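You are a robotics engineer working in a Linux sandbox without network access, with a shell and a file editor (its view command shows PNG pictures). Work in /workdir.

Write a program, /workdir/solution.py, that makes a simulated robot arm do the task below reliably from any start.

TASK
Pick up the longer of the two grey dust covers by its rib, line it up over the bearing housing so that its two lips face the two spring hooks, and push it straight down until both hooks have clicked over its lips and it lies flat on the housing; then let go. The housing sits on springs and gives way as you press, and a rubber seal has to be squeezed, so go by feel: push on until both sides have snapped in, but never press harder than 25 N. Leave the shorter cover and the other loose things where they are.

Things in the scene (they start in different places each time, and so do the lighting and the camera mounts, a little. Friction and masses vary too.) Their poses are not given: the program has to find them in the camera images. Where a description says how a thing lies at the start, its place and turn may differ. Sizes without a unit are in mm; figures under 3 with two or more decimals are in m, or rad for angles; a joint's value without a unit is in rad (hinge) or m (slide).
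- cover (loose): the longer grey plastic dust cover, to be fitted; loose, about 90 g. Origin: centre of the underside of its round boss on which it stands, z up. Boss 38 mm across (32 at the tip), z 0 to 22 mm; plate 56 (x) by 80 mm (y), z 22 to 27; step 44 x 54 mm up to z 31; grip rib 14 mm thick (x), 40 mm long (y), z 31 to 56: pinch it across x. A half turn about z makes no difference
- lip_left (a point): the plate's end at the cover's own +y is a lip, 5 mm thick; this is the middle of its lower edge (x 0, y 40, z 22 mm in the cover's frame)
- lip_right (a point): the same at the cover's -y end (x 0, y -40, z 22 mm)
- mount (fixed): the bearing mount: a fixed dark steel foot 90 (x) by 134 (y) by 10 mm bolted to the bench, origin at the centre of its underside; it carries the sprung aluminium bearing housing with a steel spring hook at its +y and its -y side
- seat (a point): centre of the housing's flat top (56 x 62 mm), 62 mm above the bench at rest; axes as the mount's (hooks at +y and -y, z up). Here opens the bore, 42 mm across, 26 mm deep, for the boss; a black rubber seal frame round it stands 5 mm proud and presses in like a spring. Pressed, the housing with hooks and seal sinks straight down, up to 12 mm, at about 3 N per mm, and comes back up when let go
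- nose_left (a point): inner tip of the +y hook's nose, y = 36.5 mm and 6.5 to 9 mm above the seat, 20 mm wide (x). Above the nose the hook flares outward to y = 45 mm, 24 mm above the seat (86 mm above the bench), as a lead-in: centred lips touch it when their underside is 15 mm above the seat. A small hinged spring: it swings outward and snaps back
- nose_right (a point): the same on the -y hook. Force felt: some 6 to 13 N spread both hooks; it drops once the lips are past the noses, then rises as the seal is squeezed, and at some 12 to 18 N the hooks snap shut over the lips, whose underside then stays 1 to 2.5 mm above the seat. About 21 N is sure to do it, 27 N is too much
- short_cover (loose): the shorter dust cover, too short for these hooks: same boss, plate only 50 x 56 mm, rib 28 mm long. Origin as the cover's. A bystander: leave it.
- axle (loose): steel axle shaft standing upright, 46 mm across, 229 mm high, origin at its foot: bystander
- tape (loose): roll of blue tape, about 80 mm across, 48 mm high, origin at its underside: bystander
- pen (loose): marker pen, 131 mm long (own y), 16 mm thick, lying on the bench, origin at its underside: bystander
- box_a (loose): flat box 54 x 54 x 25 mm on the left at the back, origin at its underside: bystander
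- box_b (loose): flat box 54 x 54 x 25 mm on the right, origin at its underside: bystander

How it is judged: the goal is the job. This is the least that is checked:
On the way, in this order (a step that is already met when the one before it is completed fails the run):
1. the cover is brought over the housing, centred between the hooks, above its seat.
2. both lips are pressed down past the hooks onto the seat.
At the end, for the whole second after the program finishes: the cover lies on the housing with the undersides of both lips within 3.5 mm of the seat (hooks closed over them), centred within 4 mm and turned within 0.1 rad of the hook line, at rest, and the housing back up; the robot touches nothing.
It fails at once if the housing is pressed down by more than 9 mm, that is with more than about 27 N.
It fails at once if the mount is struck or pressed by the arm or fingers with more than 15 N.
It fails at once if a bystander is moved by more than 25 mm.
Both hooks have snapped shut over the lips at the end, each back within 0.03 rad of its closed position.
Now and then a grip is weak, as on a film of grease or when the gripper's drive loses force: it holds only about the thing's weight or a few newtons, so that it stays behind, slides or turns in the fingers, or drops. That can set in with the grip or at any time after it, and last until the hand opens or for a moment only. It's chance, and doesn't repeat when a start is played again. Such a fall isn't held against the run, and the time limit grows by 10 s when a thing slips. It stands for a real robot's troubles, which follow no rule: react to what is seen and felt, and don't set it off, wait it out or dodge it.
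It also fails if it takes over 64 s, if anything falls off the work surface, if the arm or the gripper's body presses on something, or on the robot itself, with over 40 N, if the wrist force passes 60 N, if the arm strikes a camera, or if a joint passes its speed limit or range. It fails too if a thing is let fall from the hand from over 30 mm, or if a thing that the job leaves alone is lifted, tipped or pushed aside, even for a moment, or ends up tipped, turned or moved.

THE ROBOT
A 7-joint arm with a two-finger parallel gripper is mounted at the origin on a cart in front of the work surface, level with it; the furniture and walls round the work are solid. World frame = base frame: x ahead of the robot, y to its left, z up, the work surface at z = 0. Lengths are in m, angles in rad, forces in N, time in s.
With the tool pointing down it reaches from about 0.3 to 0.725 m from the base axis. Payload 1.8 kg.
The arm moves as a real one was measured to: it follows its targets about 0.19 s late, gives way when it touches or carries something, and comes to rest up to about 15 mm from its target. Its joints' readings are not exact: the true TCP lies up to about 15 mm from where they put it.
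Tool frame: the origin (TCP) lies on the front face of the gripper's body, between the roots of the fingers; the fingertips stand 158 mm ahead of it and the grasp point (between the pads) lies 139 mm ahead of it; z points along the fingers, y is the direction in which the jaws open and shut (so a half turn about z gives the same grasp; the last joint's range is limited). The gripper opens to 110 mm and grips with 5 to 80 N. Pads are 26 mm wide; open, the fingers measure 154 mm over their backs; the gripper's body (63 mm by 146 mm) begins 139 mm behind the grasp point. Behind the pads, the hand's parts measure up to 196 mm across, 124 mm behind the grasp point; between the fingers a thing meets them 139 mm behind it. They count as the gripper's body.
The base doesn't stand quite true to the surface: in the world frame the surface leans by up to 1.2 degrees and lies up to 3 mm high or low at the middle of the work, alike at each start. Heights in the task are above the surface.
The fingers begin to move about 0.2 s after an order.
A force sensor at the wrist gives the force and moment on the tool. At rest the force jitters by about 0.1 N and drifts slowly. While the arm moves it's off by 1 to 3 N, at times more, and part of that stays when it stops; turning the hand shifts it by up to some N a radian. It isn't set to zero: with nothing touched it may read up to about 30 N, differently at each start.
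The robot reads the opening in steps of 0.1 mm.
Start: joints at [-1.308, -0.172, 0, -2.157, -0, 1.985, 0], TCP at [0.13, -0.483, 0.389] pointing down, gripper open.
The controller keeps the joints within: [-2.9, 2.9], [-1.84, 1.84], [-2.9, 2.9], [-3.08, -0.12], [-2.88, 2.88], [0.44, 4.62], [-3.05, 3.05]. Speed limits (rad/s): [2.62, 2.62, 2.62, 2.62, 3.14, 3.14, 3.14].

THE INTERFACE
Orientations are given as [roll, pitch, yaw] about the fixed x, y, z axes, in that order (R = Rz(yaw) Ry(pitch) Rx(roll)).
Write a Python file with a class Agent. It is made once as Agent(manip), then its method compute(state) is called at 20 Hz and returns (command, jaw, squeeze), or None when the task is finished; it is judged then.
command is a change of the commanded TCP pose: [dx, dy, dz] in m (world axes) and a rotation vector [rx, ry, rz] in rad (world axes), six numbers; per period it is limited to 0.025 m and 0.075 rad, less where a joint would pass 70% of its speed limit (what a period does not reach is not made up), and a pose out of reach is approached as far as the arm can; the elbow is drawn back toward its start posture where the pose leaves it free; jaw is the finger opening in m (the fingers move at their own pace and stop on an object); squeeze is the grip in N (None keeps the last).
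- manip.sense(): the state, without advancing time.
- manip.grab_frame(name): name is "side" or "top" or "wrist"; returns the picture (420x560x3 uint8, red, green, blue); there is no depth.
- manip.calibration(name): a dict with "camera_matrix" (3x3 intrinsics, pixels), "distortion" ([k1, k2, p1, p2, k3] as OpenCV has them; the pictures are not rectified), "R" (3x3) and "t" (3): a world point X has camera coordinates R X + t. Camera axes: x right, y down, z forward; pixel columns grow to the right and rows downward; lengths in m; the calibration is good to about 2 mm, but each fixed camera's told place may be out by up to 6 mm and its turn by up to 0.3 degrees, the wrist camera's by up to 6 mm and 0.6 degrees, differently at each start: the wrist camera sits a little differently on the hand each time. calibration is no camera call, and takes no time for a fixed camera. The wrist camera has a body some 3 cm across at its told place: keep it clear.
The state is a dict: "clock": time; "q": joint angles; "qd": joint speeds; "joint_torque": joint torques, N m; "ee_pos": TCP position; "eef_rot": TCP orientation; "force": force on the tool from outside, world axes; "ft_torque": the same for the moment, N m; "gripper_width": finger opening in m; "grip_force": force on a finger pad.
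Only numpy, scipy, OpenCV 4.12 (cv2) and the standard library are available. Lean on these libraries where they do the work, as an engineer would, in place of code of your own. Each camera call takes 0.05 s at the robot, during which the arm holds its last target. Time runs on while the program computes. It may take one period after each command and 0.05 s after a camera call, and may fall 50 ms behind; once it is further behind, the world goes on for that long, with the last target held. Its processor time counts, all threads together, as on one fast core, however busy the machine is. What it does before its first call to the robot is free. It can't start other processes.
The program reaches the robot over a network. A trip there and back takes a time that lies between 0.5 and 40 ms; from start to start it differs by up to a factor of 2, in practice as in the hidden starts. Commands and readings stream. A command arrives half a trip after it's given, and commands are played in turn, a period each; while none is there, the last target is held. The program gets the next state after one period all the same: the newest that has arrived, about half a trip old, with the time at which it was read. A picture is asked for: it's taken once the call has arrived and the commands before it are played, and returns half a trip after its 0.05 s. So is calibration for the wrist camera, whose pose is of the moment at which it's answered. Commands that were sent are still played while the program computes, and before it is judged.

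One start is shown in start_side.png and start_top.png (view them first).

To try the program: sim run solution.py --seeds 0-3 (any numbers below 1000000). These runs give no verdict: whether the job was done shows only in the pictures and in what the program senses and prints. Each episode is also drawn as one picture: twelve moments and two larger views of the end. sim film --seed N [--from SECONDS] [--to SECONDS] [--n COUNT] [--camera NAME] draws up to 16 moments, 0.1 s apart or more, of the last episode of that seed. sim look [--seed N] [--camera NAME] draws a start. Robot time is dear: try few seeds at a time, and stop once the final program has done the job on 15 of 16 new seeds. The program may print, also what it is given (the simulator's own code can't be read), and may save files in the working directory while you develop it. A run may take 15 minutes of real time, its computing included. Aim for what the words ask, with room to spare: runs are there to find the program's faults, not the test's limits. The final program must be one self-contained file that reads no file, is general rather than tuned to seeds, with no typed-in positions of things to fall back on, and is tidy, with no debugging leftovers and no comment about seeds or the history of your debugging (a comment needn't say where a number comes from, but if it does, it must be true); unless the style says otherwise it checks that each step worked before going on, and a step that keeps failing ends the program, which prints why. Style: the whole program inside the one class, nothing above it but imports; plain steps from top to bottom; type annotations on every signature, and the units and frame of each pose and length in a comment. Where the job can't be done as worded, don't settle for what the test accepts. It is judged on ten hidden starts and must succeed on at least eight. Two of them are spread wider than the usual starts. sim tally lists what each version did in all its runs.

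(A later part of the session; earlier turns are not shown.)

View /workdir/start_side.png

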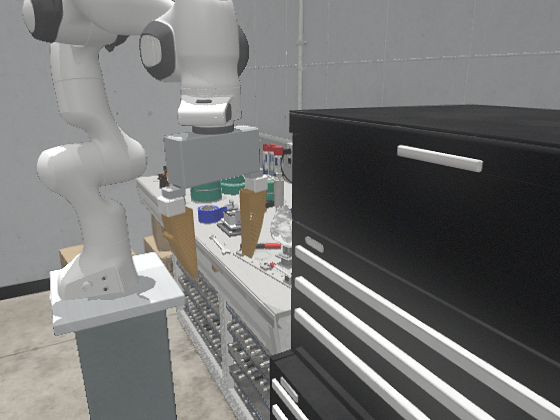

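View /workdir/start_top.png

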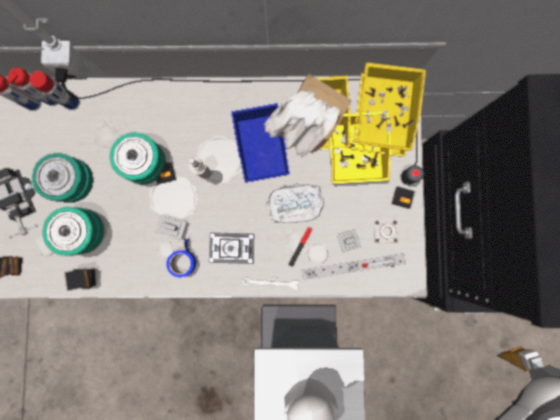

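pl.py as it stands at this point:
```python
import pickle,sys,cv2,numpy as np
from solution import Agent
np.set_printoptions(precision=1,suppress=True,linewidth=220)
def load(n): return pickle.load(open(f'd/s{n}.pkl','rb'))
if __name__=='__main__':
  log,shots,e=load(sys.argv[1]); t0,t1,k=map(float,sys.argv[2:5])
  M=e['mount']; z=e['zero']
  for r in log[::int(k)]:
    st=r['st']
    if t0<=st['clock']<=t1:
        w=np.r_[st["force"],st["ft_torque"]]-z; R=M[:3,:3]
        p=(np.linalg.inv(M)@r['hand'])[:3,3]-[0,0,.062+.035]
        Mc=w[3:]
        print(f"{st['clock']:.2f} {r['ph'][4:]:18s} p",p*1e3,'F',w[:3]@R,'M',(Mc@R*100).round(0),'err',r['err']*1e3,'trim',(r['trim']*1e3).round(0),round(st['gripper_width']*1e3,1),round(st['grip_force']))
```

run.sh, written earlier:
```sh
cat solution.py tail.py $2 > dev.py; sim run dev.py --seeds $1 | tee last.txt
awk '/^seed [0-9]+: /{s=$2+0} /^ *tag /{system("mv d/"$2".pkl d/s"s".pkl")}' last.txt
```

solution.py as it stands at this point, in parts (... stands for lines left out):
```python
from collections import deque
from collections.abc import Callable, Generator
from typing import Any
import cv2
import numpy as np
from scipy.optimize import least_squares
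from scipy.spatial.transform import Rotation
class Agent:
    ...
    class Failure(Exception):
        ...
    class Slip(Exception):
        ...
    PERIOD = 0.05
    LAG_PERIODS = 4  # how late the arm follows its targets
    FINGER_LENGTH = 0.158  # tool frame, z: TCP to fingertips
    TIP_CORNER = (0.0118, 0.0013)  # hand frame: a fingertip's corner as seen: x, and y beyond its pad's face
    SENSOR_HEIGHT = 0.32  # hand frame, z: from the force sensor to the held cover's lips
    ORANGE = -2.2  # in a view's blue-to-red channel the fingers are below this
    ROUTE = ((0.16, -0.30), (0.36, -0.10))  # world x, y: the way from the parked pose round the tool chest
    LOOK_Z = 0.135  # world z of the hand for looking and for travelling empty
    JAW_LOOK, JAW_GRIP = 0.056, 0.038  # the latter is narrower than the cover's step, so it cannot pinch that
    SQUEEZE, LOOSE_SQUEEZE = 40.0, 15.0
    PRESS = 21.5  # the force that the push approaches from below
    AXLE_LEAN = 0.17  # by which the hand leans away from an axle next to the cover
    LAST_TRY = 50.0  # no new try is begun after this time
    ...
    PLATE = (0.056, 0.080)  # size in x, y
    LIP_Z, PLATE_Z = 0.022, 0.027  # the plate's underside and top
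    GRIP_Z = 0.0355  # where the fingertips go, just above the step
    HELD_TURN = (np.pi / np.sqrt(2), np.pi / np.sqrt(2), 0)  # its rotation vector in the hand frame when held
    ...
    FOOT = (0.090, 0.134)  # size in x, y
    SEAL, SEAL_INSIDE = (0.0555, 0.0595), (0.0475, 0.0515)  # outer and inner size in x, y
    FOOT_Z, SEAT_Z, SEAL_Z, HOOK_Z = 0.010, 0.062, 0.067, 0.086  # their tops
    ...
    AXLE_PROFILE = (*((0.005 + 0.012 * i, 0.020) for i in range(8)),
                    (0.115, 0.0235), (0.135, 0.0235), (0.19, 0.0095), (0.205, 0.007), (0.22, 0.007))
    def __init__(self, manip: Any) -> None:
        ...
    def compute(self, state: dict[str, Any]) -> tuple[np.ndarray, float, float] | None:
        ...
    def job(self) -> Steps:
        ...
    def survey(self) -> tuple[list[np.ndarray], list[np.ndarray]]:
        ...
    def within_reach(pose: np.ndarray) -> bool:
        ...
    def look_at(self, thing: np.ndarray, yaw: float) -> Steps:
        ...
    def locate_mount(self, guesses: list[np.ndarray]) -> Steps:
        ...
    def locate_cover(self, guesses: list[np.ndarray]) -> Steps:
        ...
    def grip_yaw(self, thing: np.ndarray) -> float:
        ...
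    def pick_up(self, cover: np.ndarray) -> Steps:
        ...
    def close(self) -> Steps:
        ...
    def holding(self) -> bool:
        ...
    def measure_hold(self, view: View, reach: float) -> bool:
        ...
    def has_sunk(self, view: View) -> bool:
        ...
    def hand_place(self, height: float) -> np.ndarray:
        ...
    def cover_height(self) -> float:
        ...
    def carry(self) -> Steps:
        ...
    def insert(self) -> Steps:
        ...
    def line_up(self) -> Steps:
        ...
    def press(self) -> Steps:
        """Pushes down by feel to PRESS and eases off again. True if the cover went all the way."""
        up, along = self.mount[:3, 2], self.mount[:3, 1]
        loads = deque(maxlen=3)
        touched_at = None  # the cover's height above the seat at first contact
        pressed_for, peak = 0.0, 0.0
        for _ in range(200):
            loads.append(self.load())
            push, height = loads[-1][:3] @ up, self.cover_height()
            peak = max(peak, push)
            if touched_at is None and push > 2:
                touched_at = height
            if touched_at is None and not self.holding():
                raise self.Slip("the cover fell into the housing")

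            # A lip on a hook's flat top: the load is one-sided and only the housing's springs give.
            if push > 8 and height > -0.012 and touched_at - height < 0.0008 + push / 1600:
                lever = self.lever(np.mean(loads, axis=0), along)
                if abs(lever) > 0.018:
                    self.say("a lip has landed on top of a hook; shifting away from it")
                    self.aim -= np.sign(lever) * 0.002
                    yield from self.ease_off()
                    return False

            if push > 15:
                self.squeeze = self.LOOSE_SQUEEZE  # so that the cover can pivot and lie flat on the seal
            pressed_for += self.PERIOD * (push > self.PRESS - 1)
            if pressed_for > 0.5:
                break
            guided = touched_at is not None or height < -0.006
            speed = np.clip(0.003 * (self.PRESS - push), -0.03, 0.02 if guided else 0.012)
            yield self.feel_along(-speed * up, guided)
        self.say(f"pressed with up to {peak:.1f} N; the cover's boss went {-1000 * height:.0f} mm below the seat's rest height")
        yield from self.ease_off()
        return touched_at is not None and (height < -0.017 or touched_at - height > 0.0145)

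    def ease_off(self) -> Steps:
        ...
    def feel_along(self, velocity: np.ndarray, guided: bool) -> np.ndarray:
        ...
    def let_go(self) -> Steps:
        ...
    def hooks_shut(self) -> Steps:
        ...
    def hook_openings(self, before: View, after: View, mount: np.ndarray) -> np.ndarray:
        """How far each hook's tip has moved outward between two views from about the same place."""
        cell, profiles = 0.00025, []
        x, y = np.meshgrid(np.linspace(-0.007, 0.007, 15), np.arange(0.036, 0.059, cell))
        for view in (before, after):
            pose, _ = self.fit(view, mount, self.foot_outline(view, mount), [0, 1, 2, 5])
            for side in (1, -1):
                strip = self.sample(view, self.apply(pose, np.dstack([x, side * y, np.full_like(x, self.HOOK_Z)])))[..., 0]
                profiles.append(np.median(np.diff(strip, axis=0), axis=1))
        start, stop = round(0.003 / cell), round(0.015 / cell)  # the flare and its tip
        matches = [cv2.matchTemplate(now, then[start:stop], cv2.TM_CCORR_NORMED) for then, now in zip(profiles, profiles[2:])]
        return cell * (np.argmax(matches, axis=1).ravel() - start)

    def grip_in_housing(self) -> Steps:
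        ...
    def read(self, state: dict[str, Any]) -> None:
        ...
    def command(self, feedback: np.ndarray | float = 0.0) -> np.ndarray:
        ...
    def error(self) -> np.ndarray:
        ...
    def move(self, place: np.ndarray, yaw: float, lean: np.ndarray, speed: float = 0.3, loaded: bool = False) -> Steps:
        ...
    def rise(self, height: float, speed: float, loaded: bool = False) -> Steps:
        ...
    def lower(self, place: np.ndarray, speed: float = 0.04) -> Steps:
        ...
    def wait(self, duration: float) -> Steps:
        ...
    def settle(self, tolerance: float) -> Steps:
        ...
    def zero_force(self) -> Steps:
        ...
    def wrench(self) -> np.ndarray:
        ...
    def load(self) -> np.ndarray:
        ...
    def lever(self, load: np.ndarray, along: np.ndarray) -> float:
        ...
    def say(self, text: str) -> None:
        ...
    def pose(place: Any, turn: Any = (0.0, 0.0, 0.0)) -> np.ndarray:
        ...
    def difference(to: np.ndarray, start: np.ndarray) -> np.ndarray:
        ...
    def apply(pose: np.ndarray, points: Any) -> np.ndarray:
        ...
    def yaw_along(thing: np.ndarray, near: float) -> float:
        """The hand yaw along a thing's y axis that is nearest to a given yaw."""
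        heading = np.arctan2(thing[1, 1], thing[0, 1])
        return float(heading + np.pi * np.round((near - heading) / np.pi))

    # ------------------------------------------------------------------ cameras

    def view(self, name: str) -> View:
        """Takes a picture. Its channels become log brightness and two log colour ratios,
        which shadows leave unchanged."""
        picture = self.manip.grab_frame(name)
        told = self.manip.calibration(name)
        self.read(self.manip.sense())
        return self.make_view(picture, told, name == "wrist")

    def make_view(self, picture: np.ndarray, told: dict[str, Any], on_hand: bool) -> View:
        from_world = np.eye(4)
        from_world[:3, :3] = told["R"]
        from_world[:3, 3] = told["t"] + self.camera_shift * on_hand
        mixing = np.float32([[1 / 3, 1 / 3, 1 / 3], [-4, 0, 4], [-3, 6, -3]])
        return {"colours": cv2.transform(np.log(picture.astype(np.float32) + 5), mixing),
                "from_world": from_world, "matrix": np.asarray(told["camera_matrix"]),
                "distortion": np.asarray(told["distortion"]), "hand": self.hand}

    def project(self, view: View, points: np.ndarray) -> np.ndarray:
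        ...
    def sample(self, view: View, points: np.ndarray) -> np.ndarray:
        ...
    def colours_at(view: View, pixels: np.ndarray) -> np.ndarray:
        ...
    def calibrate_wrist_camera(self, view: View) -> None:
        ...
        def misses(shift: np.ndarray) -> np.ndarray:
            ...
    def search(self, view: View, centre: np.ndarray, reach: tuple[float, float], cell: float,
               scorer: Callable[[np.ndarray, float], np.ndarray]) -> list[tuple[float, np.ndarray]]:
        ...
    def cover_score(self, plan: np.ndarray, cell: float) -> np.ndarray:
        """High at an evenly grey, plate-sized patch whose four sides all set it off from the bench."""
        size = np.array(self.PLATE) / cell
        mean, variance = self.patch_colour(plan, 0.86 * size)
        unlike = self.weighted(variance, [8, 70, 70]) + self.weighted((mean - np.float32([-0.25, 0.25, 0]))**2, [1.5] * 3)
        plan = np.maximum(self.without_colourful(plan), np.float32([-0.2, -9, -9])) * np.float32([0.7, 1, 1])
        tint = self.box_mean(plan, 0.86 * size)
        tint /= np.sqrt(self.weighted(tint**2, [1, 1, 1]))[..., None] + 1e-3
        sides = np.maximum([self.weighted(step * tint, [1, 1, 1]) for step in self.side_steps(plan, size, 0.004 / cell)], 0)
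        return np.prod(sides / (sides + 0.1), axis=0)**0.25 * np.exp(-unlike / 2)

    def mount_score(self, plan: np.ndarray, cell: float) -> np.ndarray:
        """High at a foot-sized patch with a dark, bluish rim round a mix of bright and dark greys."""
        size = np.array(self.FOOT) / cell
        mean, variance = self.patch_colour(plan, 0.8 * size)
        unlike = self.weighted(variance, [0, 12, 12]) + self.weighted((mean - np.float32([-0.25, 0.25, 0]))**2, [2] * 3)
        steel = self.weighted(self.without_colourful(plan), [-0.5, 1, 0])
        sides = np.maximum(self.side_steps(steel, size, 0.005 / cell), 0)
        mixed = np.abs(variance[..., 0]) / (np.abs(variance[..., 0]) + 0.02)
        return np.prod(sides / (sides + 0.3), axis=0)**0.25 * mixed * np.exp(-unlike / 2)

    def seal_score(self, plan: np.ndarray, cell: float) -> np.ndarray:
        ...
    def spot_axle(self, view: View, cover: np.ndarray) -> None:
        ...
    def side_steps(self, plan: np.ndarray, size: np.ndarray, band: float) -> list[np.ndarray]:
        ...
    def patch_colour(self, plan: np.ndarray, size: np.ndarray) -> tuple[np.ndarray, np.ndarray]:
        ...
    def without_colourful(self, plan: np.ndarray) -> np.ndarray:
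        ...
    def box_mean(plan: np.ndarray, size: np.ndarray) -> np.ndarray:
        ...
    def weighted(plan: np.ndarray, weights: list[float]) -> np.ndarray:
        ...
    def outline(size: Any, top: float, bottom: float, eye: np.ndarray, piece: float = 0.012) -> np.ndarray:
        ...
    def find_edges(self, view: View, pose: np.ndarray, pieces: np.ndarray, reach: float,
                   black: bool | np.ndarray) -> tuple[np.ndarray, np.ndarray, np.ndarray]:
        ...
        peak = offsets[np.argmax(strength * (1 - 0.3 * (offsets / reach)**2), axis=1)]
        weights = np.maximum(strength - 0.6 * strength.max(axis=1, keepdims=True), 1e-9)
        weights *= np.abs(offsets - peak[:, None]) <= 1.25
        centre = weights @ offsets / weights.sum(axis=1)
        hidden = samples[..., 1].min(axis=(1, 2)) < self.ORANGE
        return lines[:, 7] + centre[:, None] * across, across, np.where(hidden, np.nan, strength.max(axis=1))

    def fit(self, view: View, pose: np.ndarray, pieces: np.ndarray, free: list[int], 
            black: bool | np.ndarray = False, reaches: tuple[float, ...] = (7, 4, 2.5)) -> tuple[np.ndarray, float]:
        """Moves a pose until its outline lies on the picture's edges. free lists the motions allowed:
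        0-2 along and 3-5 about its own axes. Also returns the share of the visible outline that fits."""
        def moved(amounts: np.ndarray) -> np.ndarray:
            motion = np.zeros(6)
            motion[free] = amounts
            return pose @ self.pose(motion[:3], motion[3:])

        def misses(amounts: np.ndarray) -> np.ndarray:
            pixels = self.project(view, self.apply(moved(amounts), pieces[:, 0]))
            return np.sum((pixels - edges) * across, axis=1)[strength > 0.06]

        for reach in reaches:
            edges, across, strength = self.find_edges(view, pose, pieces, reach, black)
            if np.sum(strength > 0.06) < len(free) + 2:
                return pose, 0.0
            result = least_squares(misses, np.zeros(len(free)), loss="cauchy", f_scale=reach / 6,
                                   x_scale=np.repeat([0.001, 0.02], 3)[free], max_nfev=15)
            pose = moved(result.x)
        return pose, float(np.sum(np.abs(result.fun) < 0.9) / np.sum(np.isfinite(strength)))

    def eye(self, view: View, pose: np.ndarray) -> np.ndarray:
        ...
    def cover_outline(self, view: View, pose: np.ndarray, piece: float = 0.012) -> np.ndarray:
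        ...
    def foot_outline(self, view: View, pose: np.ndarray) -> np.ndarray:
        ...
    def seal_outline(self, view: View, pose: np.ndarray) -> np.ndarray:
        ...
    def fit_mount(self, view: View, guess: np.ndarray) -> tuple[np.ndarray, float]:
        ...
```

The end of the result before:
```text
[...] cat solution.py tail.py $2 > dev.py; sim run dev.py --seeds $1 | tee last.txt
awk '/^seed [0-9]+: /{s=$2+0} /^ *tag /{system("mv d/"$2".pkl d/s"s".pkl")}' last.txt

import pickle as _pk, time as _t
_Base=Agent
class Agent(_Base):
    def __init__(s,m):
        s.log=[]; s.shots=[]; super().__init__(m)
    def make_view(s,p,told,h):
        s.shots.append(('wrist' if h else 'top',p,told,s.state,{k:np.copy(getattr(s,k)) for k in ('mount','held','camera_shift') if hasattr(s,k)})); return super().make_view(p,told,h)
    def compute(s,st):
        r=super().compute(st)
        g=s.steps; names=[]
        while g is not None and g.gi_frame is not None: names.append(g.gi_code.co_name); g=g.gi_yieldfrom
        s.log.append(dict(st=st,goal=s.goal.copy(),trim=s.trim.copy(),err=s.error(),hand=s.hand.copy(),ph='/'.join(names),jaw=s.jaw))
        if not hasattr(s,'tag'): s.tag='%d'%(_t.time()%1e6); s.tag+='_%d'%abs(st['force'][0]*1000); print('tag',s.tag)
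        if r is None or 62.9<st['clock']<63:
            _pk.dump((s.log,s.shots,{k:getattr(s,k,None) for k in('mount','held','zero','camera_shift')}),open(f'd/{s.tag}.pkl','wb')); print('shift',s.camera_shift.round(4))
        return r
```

```bash
cd /workdir && python3 - <<'E'
s=open('solution.py').read()
def r(a,b):
    global s
    assert s.count(a)==1,a
    s=s.replace(a,b)
r('''        self.say(f"pressed with up to {peak:.1f} N; the cover's boss went {-1000 * height:.0f} mm below the seat's rest height")''','''        self.say(f"pressed with up to {peak:.1f} N, the boss's tip {-1000 * height:.0f} mm below the unpressed seat")''')
r('''                strip = self.sample(view, self.apply(pose, np.dstack([x, side * y, np.full_like(x, self.HOOK_Z)])))[..., 0]
''','''                points = np.dstack([x, side * y, np.full_like(x, self.HOOK_Z)])  # mount frame
                strip = self.sample(view, self.apply(pose, points))[..., 0]
''')
r('''        matches = [cv2.matchTemplate(now, then[start:stop], cv2.TM_CCORR_NORMED) for then, now in zip(profiles, profiles[2:])]
''','''        matches = [cv2.matchTemplate(now, then[start:stop], cv2.TM_CCORR_NORMED)
                   for then, now in zip(profiles[:2], profiles[2:])]
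''')
r('''        unlike = self.weighted(variance, [8, 70, 70]) + self.weighted((mean - np.float32([-0.25, 0.25, 0]))**2, [1.5] * 3)
''','''        unlike = self.weighted(variance, [8, 70, 70]) + self.weighted((mean - self.GREY)**2, [1.5] * 3)
''')
r('''self.weighted((mean - np.float32([-0.25, 0.25, 0]))**2, [2] * 3)''','''self.weighted((mean - self.GREY)**2, [2] * 3)''')
r('''        sides = np.maximum([self.weighted(step * tint, [1, 1, 1]) for step in self.side_steps(plan, size, 0.004 / cell)], 0)
''','''        steps = self.side_steps(plan, size, 0.004 / cell)
        sides = np.maximum([self.weighted(step * tint, [1, 1, 1]) for step in steps], 0)
''')
r('''free: list[int], 
''','''free: list[int],
''')
r('''    ROUTE = (''','''    GREY = np.float32([-0.25, 0.25, 0])  # in a view's channels: cover and mount, relative to the bench
    ROUTE = (''')
r('''    def view(self, name: str) -> View:
        """Takes a picture. Its channels become log brightness and two log colour ratios,
        which shadows leave unchanged."""
''','''    def view(self, name: str) -> View:
        """Takes a picture with the named camera."""
''')
r('''on_hand: bool) -> View:
''','''on_hand: bool) -> View:
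        """The channels become log brightness and two log colour ratios, which shadows leave unchanged."""
''')
open('solution.py','w').write(s)
E
awk 'length>120{print FILENAME":"FNR}' solution.py; grep -n ' $' solution.py; bash run.sh 14,16,2
```

```text
seed 14: ran (30.18 s, 0.85 s of it while the program computed)
  peaks (forces smoothed over 0.04 s; joint_speed as a share of its limit): {'wrist_N': 20.66, 'joint_speed': 0.38}
  printed:
    tag 219651_6632
      5.0 s  mount at [0.463 0.307 0.003]: 100% of its outline fits
      8.2 s  cover at [0.595 0.343 0.007]: 100% of its outline fits
      8.2 s  the axle stands close by, at [0.672 0.286 0.011]
     25.7 s  pressed with up to 20.8 N, the boss's tip 29 mm below the unpressed seat
     28.9 s  the hooks' tips stand [0.  0.2] mm outside their closed places
     28.9 s  done: both hooks are shut over the lips
    shift [ 0.0008  0.0025 -0.0006]
seed 16: ran (30.22 s, 0.79 s of it while the program computed)
  peaks (forces smoothed over 0.04 s; joint_speed as a share of its limit): {'wrist_N': 20.16, 'joint_speed': 0.48}
  printed:
    tag 219651_5917
      5.2 s  mount at [0.587 0.341 0.002]: 98% of its outline fits
      7.6 s  cover at [ 0.472 -0.09   0.008]: 100% of its outline fits
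     25.6 s  pressed with up to 21.0 N, the boss's tip 29 mm below the unpressed seat
     28.9 s  the hooks' tips stand [ 0.  -0.2] mm outside their closed places
     28.9 s  done: both hooks are shut over the lips
    shift [-0.0004  0.0043 -0.0031]
seed 2: ran (37.18 s, 0.88 s of it while the program computed)
  peaks (forces smoothed over 0.04 s; joint_speed as a share of its limit): {'wrist_N': 20.61, 'joint_speed': 0.49}
  printed:
    tag 219651_403
      5.1 s  mount at [0.52  0.312 0.003]: 94% of its outline fits
      7.5 s  cover at [ 0.531 -0.155  0.012]: 100% of its outline fits
     21.6 s  a lip has landed on top of a hook; shifting away from it
     32.5 s  pressed with up to 21.5 N, the boss's tip 32 mm below the unpressed seat
     35.8 s  the hooks' tips stand [0.2 0. ] mm outside their closed places
     35.8 s  done: both hooks are shut over the lips
    shift [0.0014 0.0038 0.0038]
seed 2 drawn, picture: /workdir/pics/film_28_2.png
seed 14 drawn, picture: /workdir/pics/film_28_14.png
seed 16 drawn, picture: /workdir/pics/film_28_16.png
3 run
```

View /workdir/pics/film_28_2.png

```bash
cd /workdir && python3 pl.py 2 17 34 5; sim tally | tail -20
```

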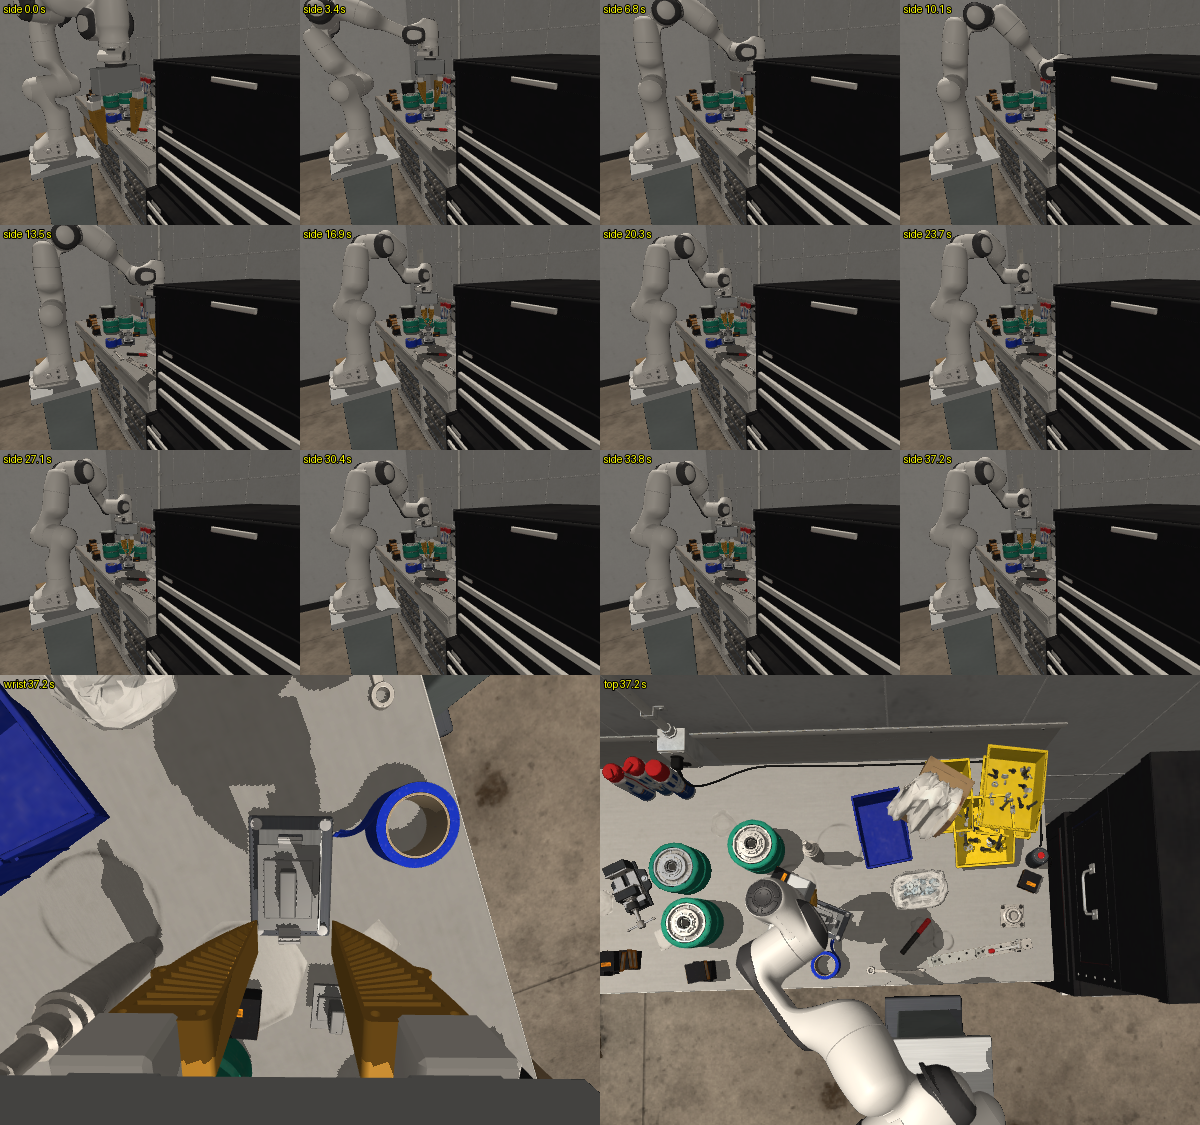

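```text
17.17 line_up/settle     p [-2.9 -0.5 31.6] F [ 0.4  0.2 -0.4] M [0. 0. 1.] err [-1.2 -0.9  0.   0.8 -0.9  1.5] trim [ -0.   5.   0.  23. -14.   9.] 11.8 40
17.42 line_up/zero_force p [-2.7  0.3 31.1] F [ 0.1 -0.1 -0.3] M [ 1. -0. -0.] err [-0.6 -0.2  0.   1.7 -0.4  2.1] trim [ -0.   5.   0.  23. -14.   9.] 11.8 40
17.67 line_up/lower      p [-2.8  0.2 30.9] F [ 0.2 -0.1 -0.2] M [-0. -2.  0.] err [-0.2 -0.7  0.   1.3  0.1  1.7] trim [ -1.   5.   0.  25. -14.  11.] 11.8 40
17.92 line_up/lower      p [-2.4  2.1 25.3] F [-0.3  0.4 -0.2] M [ 3.  1. -1.] err [ 0.7  1.   0.  -0.3  1.  -0. ] trim [ -1.   5.   0.  24. -13.  11.] 11.8 40
18.17 line_up/lower      p [-1.4  3.5 20. ] F [-0.4  0.  -0. ] M [ 4. -4. -0.] err [ 2.1  2.   0.   0.5  1.4 -0.1] trim [  2.   7.   0.  25. -12.  11.] 11.8 40
18.42 line_up/settle     p [-1.8  2.4 15.6] F [ 0.2  0.  -0.3] M [ 2.  0. -0.] err [ 1.2  1.2  0.  -0.4  0.9  0.4] trim [  3.   8.   0.  24. -10.  12.] 11.8 40
18.67 line_up/settle     p [-1.8  1.9 12.7] F [-0.3  0.  -0.3] M [ 3.  0. -0.] err [ 0.9  0.8  0.  -0.   0.4 -0. ] trim [  5.   9.   0.  25. -10.  12.] 11.8 40
18.97 line_up/settle     p [-0.8  0.9 12.7] F [ 0.2 -0.5 -0.4] M [ 2. -1. -0.] err [-0.1  1.   0.  -0.6  0.7 -1.4] trim [ 5. 10.  0. 24. -9. 11.] 11.8 40
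19.22 insert/press       p [ 0.3  0.1 12.7] F [ 0.2 -0.1 -0.5] M [ 1. -2. -1.] err [ 0.6 -0.1  0.  -0.7  0.5 -2.3] trim [ 6. 10.  0. 23. -9.  9.] 11.8 40
19.47 insert/press       p [ 0.1  0.5 12.2] F [-0.2 -0.3 -0.2] M [ 1. -1. -0.] err [ 0.6  0.4  0.   0.  -0.1 -0.8] trim [ 6. 10.  0. 23. -8.  7.] 11.8 40
19.72 insert/press       p [-0.2  0.3  9.5] F [-0.2  0.5 -0.1] M [ 1. -1.  1.] err [ 0.2  0.2  0.   0.3 -0.6  0.2] trim [ 7. 11.  0. 23. -9.  7.] 11.8 40
19.97 insert/press       p [-0.6 -0.5  6.3] F [-0.  -0.3 -0.7] M [ 4. -1. -0.] err [-0.5 -0.3  0.   0.1 -0.3  0.4] trim [ 6. 10.  0. 23. -9.  7.] 11.8 40
20.22 insert/press       p [-0.8 -1.4  4.9] F [0.2 0.1 0.6] M [ 2. -4. -1.] err [-1.  -1.1  0.  -0.9  0.9  0.8] trim [ 6. 10.  0. 23. -9.  8.] 11.8 40
20.47 insert/press       p [-0.9 -1.6  4.5] F [0.2 0.1 1.6] M [-1. -7.  1.] err [-1.1 -1.3 -0.  -0.9  1.4  1.1] trim [ 4.  9.  0. 22. -8.  9.] 11.8 40
20.72 insert/press       p [-1.  -2.3  3.8] F [0.4 0.2 3.1] M [ -0. -22.   2.] err [-1.4 -2.  -0.  -2.3  2.1  1.6] trim [ 4.  9.  0. 22. -8.  9.] 11.8 40
20.97 insert/press       p [-1.3 -3.5  2.4] F [0.5 1.  5.6] M [ 18. -35.   5.] err [-2.1 -3.  -0.  -4.3  3.9  1.5] trim [ 4.  9.  0. 22. -8.  9.] 11.8 40
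21.22 insert/press       p [-1.3 -3.1  1.2] F [1.6 1.3 7.8] M [ 37. -49.   4.] err [-1.9 -2.7 -0.  -4.5  4.   1.5] trim [ 4.  9.  0. 22. -8.  9.] 11.8 40
21.47 insert/press       p [-1.2 -2.6 -0.1] F [ 1.5  2.4 10.1] M [ 62. -61.   5.] err [-2.1 -2.4 -0.  -4.6  4.6  1.7] trim [ 4.  9.  0. 22. -8.  9.] 11.8 40
21.72 insert/press/ease_off p [-1.1 -2.  -1.3] F [ 1.5  3.1 12.1] M [ 76. -74.   5.] err [-2.5 -2.3 -0.  -4.6  4.9  1.9] trim [ 4.  9.  0. 22. -8.  9.] 11.8 40
21.97 insert/press/ease_off p [-1.3 -2.2 -0.5] F [2.1 4.4 9.8] M [119. -97.   8.] err [-4.  -3.1 -0.  -5.5  6.   1.6] trim [ 4.  9.  0. 22. -8.  9.] 11.8 40
22.22 insert/press/ease_off p [-1.4 -2.3  1.1] F [1.5 2.5 5.6] M [ 88. -73.   5.] err [-5.5 -4.3 -0.  -6.   7.3  1.1] trim [ 4.  9.  0. 22. -8.  9.] 11.8 40
22.47 insert/wait        p [-1.5 -2.3  2.3] F [1.  2.2 2.9] M [ 63. -51.   3.] err [-6.5 -4.7  0.  -6.1  8.2  1.1] trim [ 4.  9.  0. 22. -8.  9.] 11.8 40
22.72 insert/line_up/move p [-1.5 -2.3  2.3] F [1.1 2.1 2.9] M [ 63. -51.   3.] err [-6.5 -4.7  0.  -6.1  8.3  1.3] trim [ 4.  9.  0. 22. -8.  9.] 11.8 40
22.97 insert/line_up/move p [-1.9 -2.3  4. ] F [ 0.4  0.4 -0.8] M [ 9. -4.  1.] err [-5.9 -4.   0.  -6.5  9.8  1.6] trim [ 4.  9.  0. 22. -8.  9.] 11.8 40
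23.22 insert/line_up/move p [-3.5 -3.6 16.2] F [-0.6 -0.3 -0.3] M [ 6. -4.  0.] err [-6.2 -3.7  0.  -7.9 13.6  2.3] trim [ 4.  9.  0. 22. -8.  9.] 11.8 40
23.47 insert/line_up/settle p [-2.2 -1.3 29.4] F [-0.2  0.2  0.5] M [ 4. -3.  1.] err [-3.4 -2.1  0.  -3.5  6.5  0.9] trim [-1.  5.  0. 14.  7. 11.] 11.8 40
23.72 insert/line_up/zero_force p [ 0.1  2.5 30.2] F [ 0.  -0.1 -0.1] M [ 1.  1. -1.] err [ 0.3  0.5  0.   2.5 -3.8 -0.1] trim [-2.  5.  0. 15.  5. 11.] 11.8 40
23.97 insert/line_up/zero_force p [ 0.1  2.5 30.2] F [ 0.1  0.1 -0.1] M [ 1. -2.  1.] err [ 0.3  0.5  0.   2.6 -3.7  0. ] trim [-2.  5.  0. 15.  5. 11.] 11.8 40
24.22 insert/line_up/lower p [-0.   2.6 30.2] F [-0.1 -0.3  0.3] M [ 1. -0.  1.] err [ 0.8  0.3  0.   2.6 -3.7  0.3] trim [-1.  5.  0. 18.  0. 11.] 11.8 40
24.47 insert/line_up/lower p [ 0.4  4.  27.3] F [-0.3  0.3  0.4] M [ 2. -2. -1.] err [ 1.7  1.4 -0.   2.9 -4.7  0.3] trim [ 0.  6.  0. 22. -5. 12.] 11.8 40
24.72 insert/line_up/lower p [ 0.3  2.9 18.6] F [-0.   0.6 -0.7] M [ 3. -0.  0.] err [ 0.9  0.6 -0.   0.4 -1.7 -0.6] trim [ 2.  7.  0. 23. -8. 12.] 11.8 40
24.97 insert/line_up/settle p [ 0.1  1.8 12.9] F [-0.1 -0.3 -0.4] M [-0. -0.  1.] err [ 0.1 -0.2  0.   0.3 -2.  -1.1] trim [  2.   8.   0.  23. -10.  11.] 11.8 40
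25.27 insert/line_up/settle p [-0.1  1.5 12.2] F [-0.1  0.  -0.4] M [ 2. -2. -1.] err [-0.5 -1.1  0.  -0.4 -0.7 -1.3] trim [  2.   7.   0.  23. -11.   9.] 11.8 40
25.52 insert/press       p [-0.1  2.2 11.5] F [0.  0.1 0.2] M [ 0. -1. -0.] err [-0.3 -0.5  0.  -0.  -0.9 -0.6] trim [  2.   7.   0.  23. -12.   8.] 11.8 40
25.77 insert/press       p [0.3 2.8 9.3] F [-0.   0.2 -0.1] M [ 2. -2. -1.] err [ 0.4 -0.   0.  -0.4 -0.3 -0.6] trim [  2.   7.   0.  22. -13.   7.] 11.8 40
26.02 insert/press       p [0.6 3.3 7.6] F [-0.2 -0.1  0.1] M [ 2. -2. -1.] err [ 0.9  0.3  0.  -0.7  0.2 -0.6] trim [  2.   7.   0.  22. -13.   7.] 11.8 40
26.27 insert/press       p [0.3 3.  5.2] F [ 0.2  0.4 -0.4] M [ 3. -1. -1.] err [ 0.5  0.1 -0.  -0.7  0.1 -0.5] trim [  3.   7.   0.  21. -12.   6.] 11.8 40
26.52 insert/press       p [0.1 2.6 1.8] F [-0.1  0.3 -0.3] M [ 1. -0.  1.] err [ 0.1 -0.2  0.  -0.4 -0.5 -0.5] trim [  3.   7.   0.  21. -13.   6.] 11.8 40
26.77 insert/press       p [ 0.   2.4 -1.2] F [-0.1  0.2  0.1] M [ 2. -0.  1.] err [-0.  -0.4  0.  -0.6 -0.3 -0.6] trim [  3.   7.   0.  20. -13.   5.] 11.8 40
27.02 insert/press       p [ 0.1  2.2 -3.8] F [-0.  -0.1 -0.4] M [-6. -1.  1.] err [ 0.  -0.6 -0.  -1.2  0.5 -0.9] trim [  3.   7.   0.  19. -13.   4.] 11.8 40
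27.27 insert/press       p [ 0.   2.1 -5.6] F [ 0.  -0.   0.9] M [-2. -2.  0.] err [-0.1 -0.7 -0.  -1.2  0.6 -0.9] trim [  3.   6.   0.  18. -13.   3.] 11.8 40
27.52 insert/press       p [-0.1  2.  -6.9] F [-0.1  0.2  1.8] M [-4. -3.  1.] err [-0.2 -0.7 -0.  -1.4  1.1 -0.8] trim [  2.   6.   0.  16. -12.   2.] 11.8 40
27.77 insert/press       p [-0.2  1.9 -8.4] F [-0.1 -0.   2.8] M [ 1. -8.  0.] err [-0.3 -0.8 -0.  -1.7  1.5 -0.7] trim [  2.   6.   0.  16. -11.   2.] 11.8 40
28.02 insert/press       p [ -0.6   1.8 -11.1] F [-0.2  0.2  3.1] M [10. -4.  2.] err [-0.6 -0.8 -0.  -2.7  2.9 -0.4] trim [  2.   6.   0.  16. -11.   2.] 11.8 40
28.27 insert/press       p [ -0.4   1.7 -14.8] F [0.5 0.9 5.8] M [ 34. -11.   2.] err [-0.4 -0.9 -0.  -2.7  2.9 -0.6] trim [  2.   6.   0.  16. -11.   2.] 11.8 40
28.52 insert/press       p [ -0.4   1.7 -15.7] F [0.4 1.  7.4] M [ 43. -25.   1.] err [-0.3 -1.  -0.  -3.5  4.  -0.7] trim [  2.   6.   0.  16. -11.   2.] 11.8 40
28.77 insert/press       p [ -0.3   1.7 -17.1] F [0.8 1.3 9.6] M [ 58. -39.   2.] err [-0.2 -1.2 -0.  -4.4  5.2 -0.8] trim [  2.   6.   0.  16. -11.   2.] 11.8 40
29.02 insert/press       p [ -0.2   1.7 -18.4] F [ 1.  2. 10.] M [ 79. -42.   3.] err [-0.3 -1.4 -0.  -5.3  6.4 -0.9] trim [  2.   6.   0.  16. -11.   2.] 11.8 40
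29.27 insert/press       p [ -0.2   1.6 -19.9] F [ 1.4  2.5 13.7] M [ 84. -66.   3.] err [-0.6 -1.8 -0.  -6.3  7.7 -1. ] trim [  2.   6.   0.  16. -11.   2.] 11.8 40
29.52 insert/press       p [ -0.2   1.5 -21.3] F [ 1.9  2.7 16.1] M [ 86. -75.   1.] err [-1.3 -2.5 -0.  -8.1 10.3 -1.2] trim [  2.   6.   0.  16. -11.   2.] 12.7 15
29.77 insert/press       p [ -0.1   1.5 -22.4] F [ 2.2  2.6 17.2] M [ 82. -80.   1.] err [-2.2 -3.1 -0.  -9.2 11.8 -1.2] trim [ 2.  6.  0. 15. -8.  2.] 12.7 15
30.02 insert/press       p [ -0.1   1.5 -23.1] F [ 2.   3.1 18.3] M [ 81. -76.   2.] err [-3.2 -3.6 -0.  -9.5 12.2 -1.3] trim [ 2.  6.  0. 14. -6.  2.] 12.7 15
30.27 insert/press       p [ -0.    1.5 -23.7] F [ 1.8  2.6 19.4] M [ 79. -75.   1.] err [-4.2 -4.2 -0.  -9.5 12.2 -1.3] trim [ 2.  6.  0. 13. -3.  2.] 12.7 15
30.52 insert/press       p [  0.2   1.5 -30.3] F [ 1.6  1.1 17.7] M [ 39. -62.   2.] err [-5.1 -4.6 -0.  -9.4 11.1 -1.1] trim [ 2.  6.  0. 12. -0.  2.] 13.6 16
30.77 insert/press       p [  0.2   0.7 -31.3] F [ 1.4  1.3 18.9] M [ 42. -64.   1.] err [ -5.8  -5.5  -0.  -10.3  12.2  -2. ] trim [ 2.  6.  0. 11.  2.  2.] 13.7 14
31.02 insert/press       p [  0.2   0.7 -31.3] F [ 1.3  1.4 18.8] M [ 40. -62.   2.] err [ -6.3  -5.5  -0.  -10.3  12.3  -2. ] trim [2. 6. 0. 9. 5. 2.] 13.7 14
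31.27 insert/press       p [  0.3   0.7 -31.5] F [ 0.7  0.9 19.1] M [ 29. -51.   1.] err [ -6.7  -5.5  -0.  -10.1  12.   -2. ] trim [2. 6. 0. 8. 8. 2.] 13.7 14
31.52 insert/press       p [  0.3   0.7 -32.1] F [ 0.7  0.5 19.8] M [ 27. -45.   1.] err [ -6.8  -5.6  -0.  -10.   11.7  -2. ] trim [ 2.  6.  0.  7. 11.  2.] 13.7 14
31.77 insert/press       p [  0.4   0.8 -32.4] F [ 0.5  0.5 20.2] M [ 24. -41.   0.] err [-6.9 -5.6 -0.  -9.9 11.5 -2. ] trim [ 2.  6.  0.  5. 13.  2.] 13.7 14
32.02 insert/press       p [  0.4   0.8 -32.7] F [ 0.7  0.4 20.7] M [ 24. -36.   0.] err [-6.9 -5.6 -0.  -9.7 11.3 -2. ] trim [ 2.  6.  0.  4. 15.  2.] 13.8 14
32.27 insert/press       p [  0.4   0.8 -33. ] F [ 0.8  0.7 21.1] M [ 32. -45.   1.] err [-6.9 -5.6 -0.  -9.5 11.  -2. ] trim [ 2.  6.  0.  3. 17.  2.] 13.8 14
32.52 insert/press/ease_off p [  0.3   0.7 -33.2] F [ 1.2  1.  21.6] M [ 39. -54.   1.] err [-7.1 -5.6 -0.  -9.5 10.8 -2. ] trim [ 2.  6.  0.  2. 19.  2.] 13.8 14
32.77 insert/press/ease_off p [  0.2  -0.7 -32.2] F [ 1.6  1.3 20.1] M [ 40. -75.   2.] err [ -8.4  -6.8  -0.  -11.3  12.3  -2.1] trim [ 2.  6.  0.  1. 22.  2.] 13.8 13
33.02 insert/press/ease_off p [  0.1  -1.7 -29.7] F [ 1.   0.6 16.1] M [ 19. -43.   0.] err [ -9.7  -7.5  -0.  -10.2  10.4  -2.7] trim [ 2.  6.  0. -2. 24.  2.] 13.7 13
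33.27 insert/press/ease_off p [  0.1  -1.6 -27.7] F [ 0.4  0.1 11.8] M [ -4. -20.  -0.] err [-10.2  -7.3  -0.   -7.6   6.9  -2.5] trim [ 2.  6.  0. -2. 25.  2.] 13.4 13
33.52 insert/press/ease_off p [  0.   -1.4 -25.8] F [ 0.1 -0.5  8. ] M [-20.   2.  -1.] err [-10.4  -6.9  -0.   -5.2   3.5  -2.2] trim [ 2.  6.  0. -2. 25.  2.] 13.3 13
33.77 insert/press/ease_off p [ -0.   -0.9 -24. ] F [-0.9 -0.8  5.2] M [-27.  26.  -1.] err [-10.4  -6.4  -0.   -2.5  -0.2  -1.8] trim [ 2.  6.  0. -2. 25.  2.] 13.2 13
version 1, p0.py: 1 runs, on seeds 0; peak wrist force 0 N, highest fall 0 mm, largest shift of a thing to be left alone 0 mm
version 2, p1.py: 1 runs, on seeds 0; peak wrist force 2 N, highest fall 0 mm, largest shift of a thing to be left alone 0 mm
version 3, dev.py: 2 runs, on seeds 0-1; peak wrist force 42 N, highest fall 0 mm, largest shift of a thing to be left alone 0 mm
version 4, dev.py: 2 runs, on seeds 0,2; peak wrist force 20 N, highest fall 0 mm, largest shift of a thing to be left alone 0 mm
version 5, dev.py: 6 runs, on seeds 3-8; peak wrist force 21 N, highest fall 0 mm, largest shift of a thing to be left alone 0 mm
version 6, dev.py: 1 runs, on seeds 8; peak wrist force 4 N, highest fall 0 mm, largest shift of a thing to be left alone 0 mm
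version 7, dev.py: 6 runs, on seeds 2,4,8-9,11,14; peak wrist force 20 N, highest fall 0 mm, largest shift of a thing to be left alone 6 mm
version 8, dev.py: 2 runs, on seeds 11,14; peak wrist force 20 N, highest fall 0 mm, largest shift of a thing to be left alone 0 mm
version 9, dev.py: 2 runs, on seeds 12,16; peak wrist force 21 N, highest fall 82 mm, largest shift of a thing to be left alone 0 mm
version 10, dev.py: 1 runs, on seeds 15; peak wrist force 21 N, highest fall 23 mm, largest shift of a thing to be left alone 0 mm
version 11, dev.py: 1 runs, on seeds 5; peak wrist force 21 N, highest fall 0 mm, largest shift of a thing to be left alone 0 mm
version 12, dev.py: 3 runs, on seeds 2,14,16; peak wrist force 21 N, highest fall 0 mm, largest shift of a thing to be left alone 0 mm
The program as it stands hasn't run.
```

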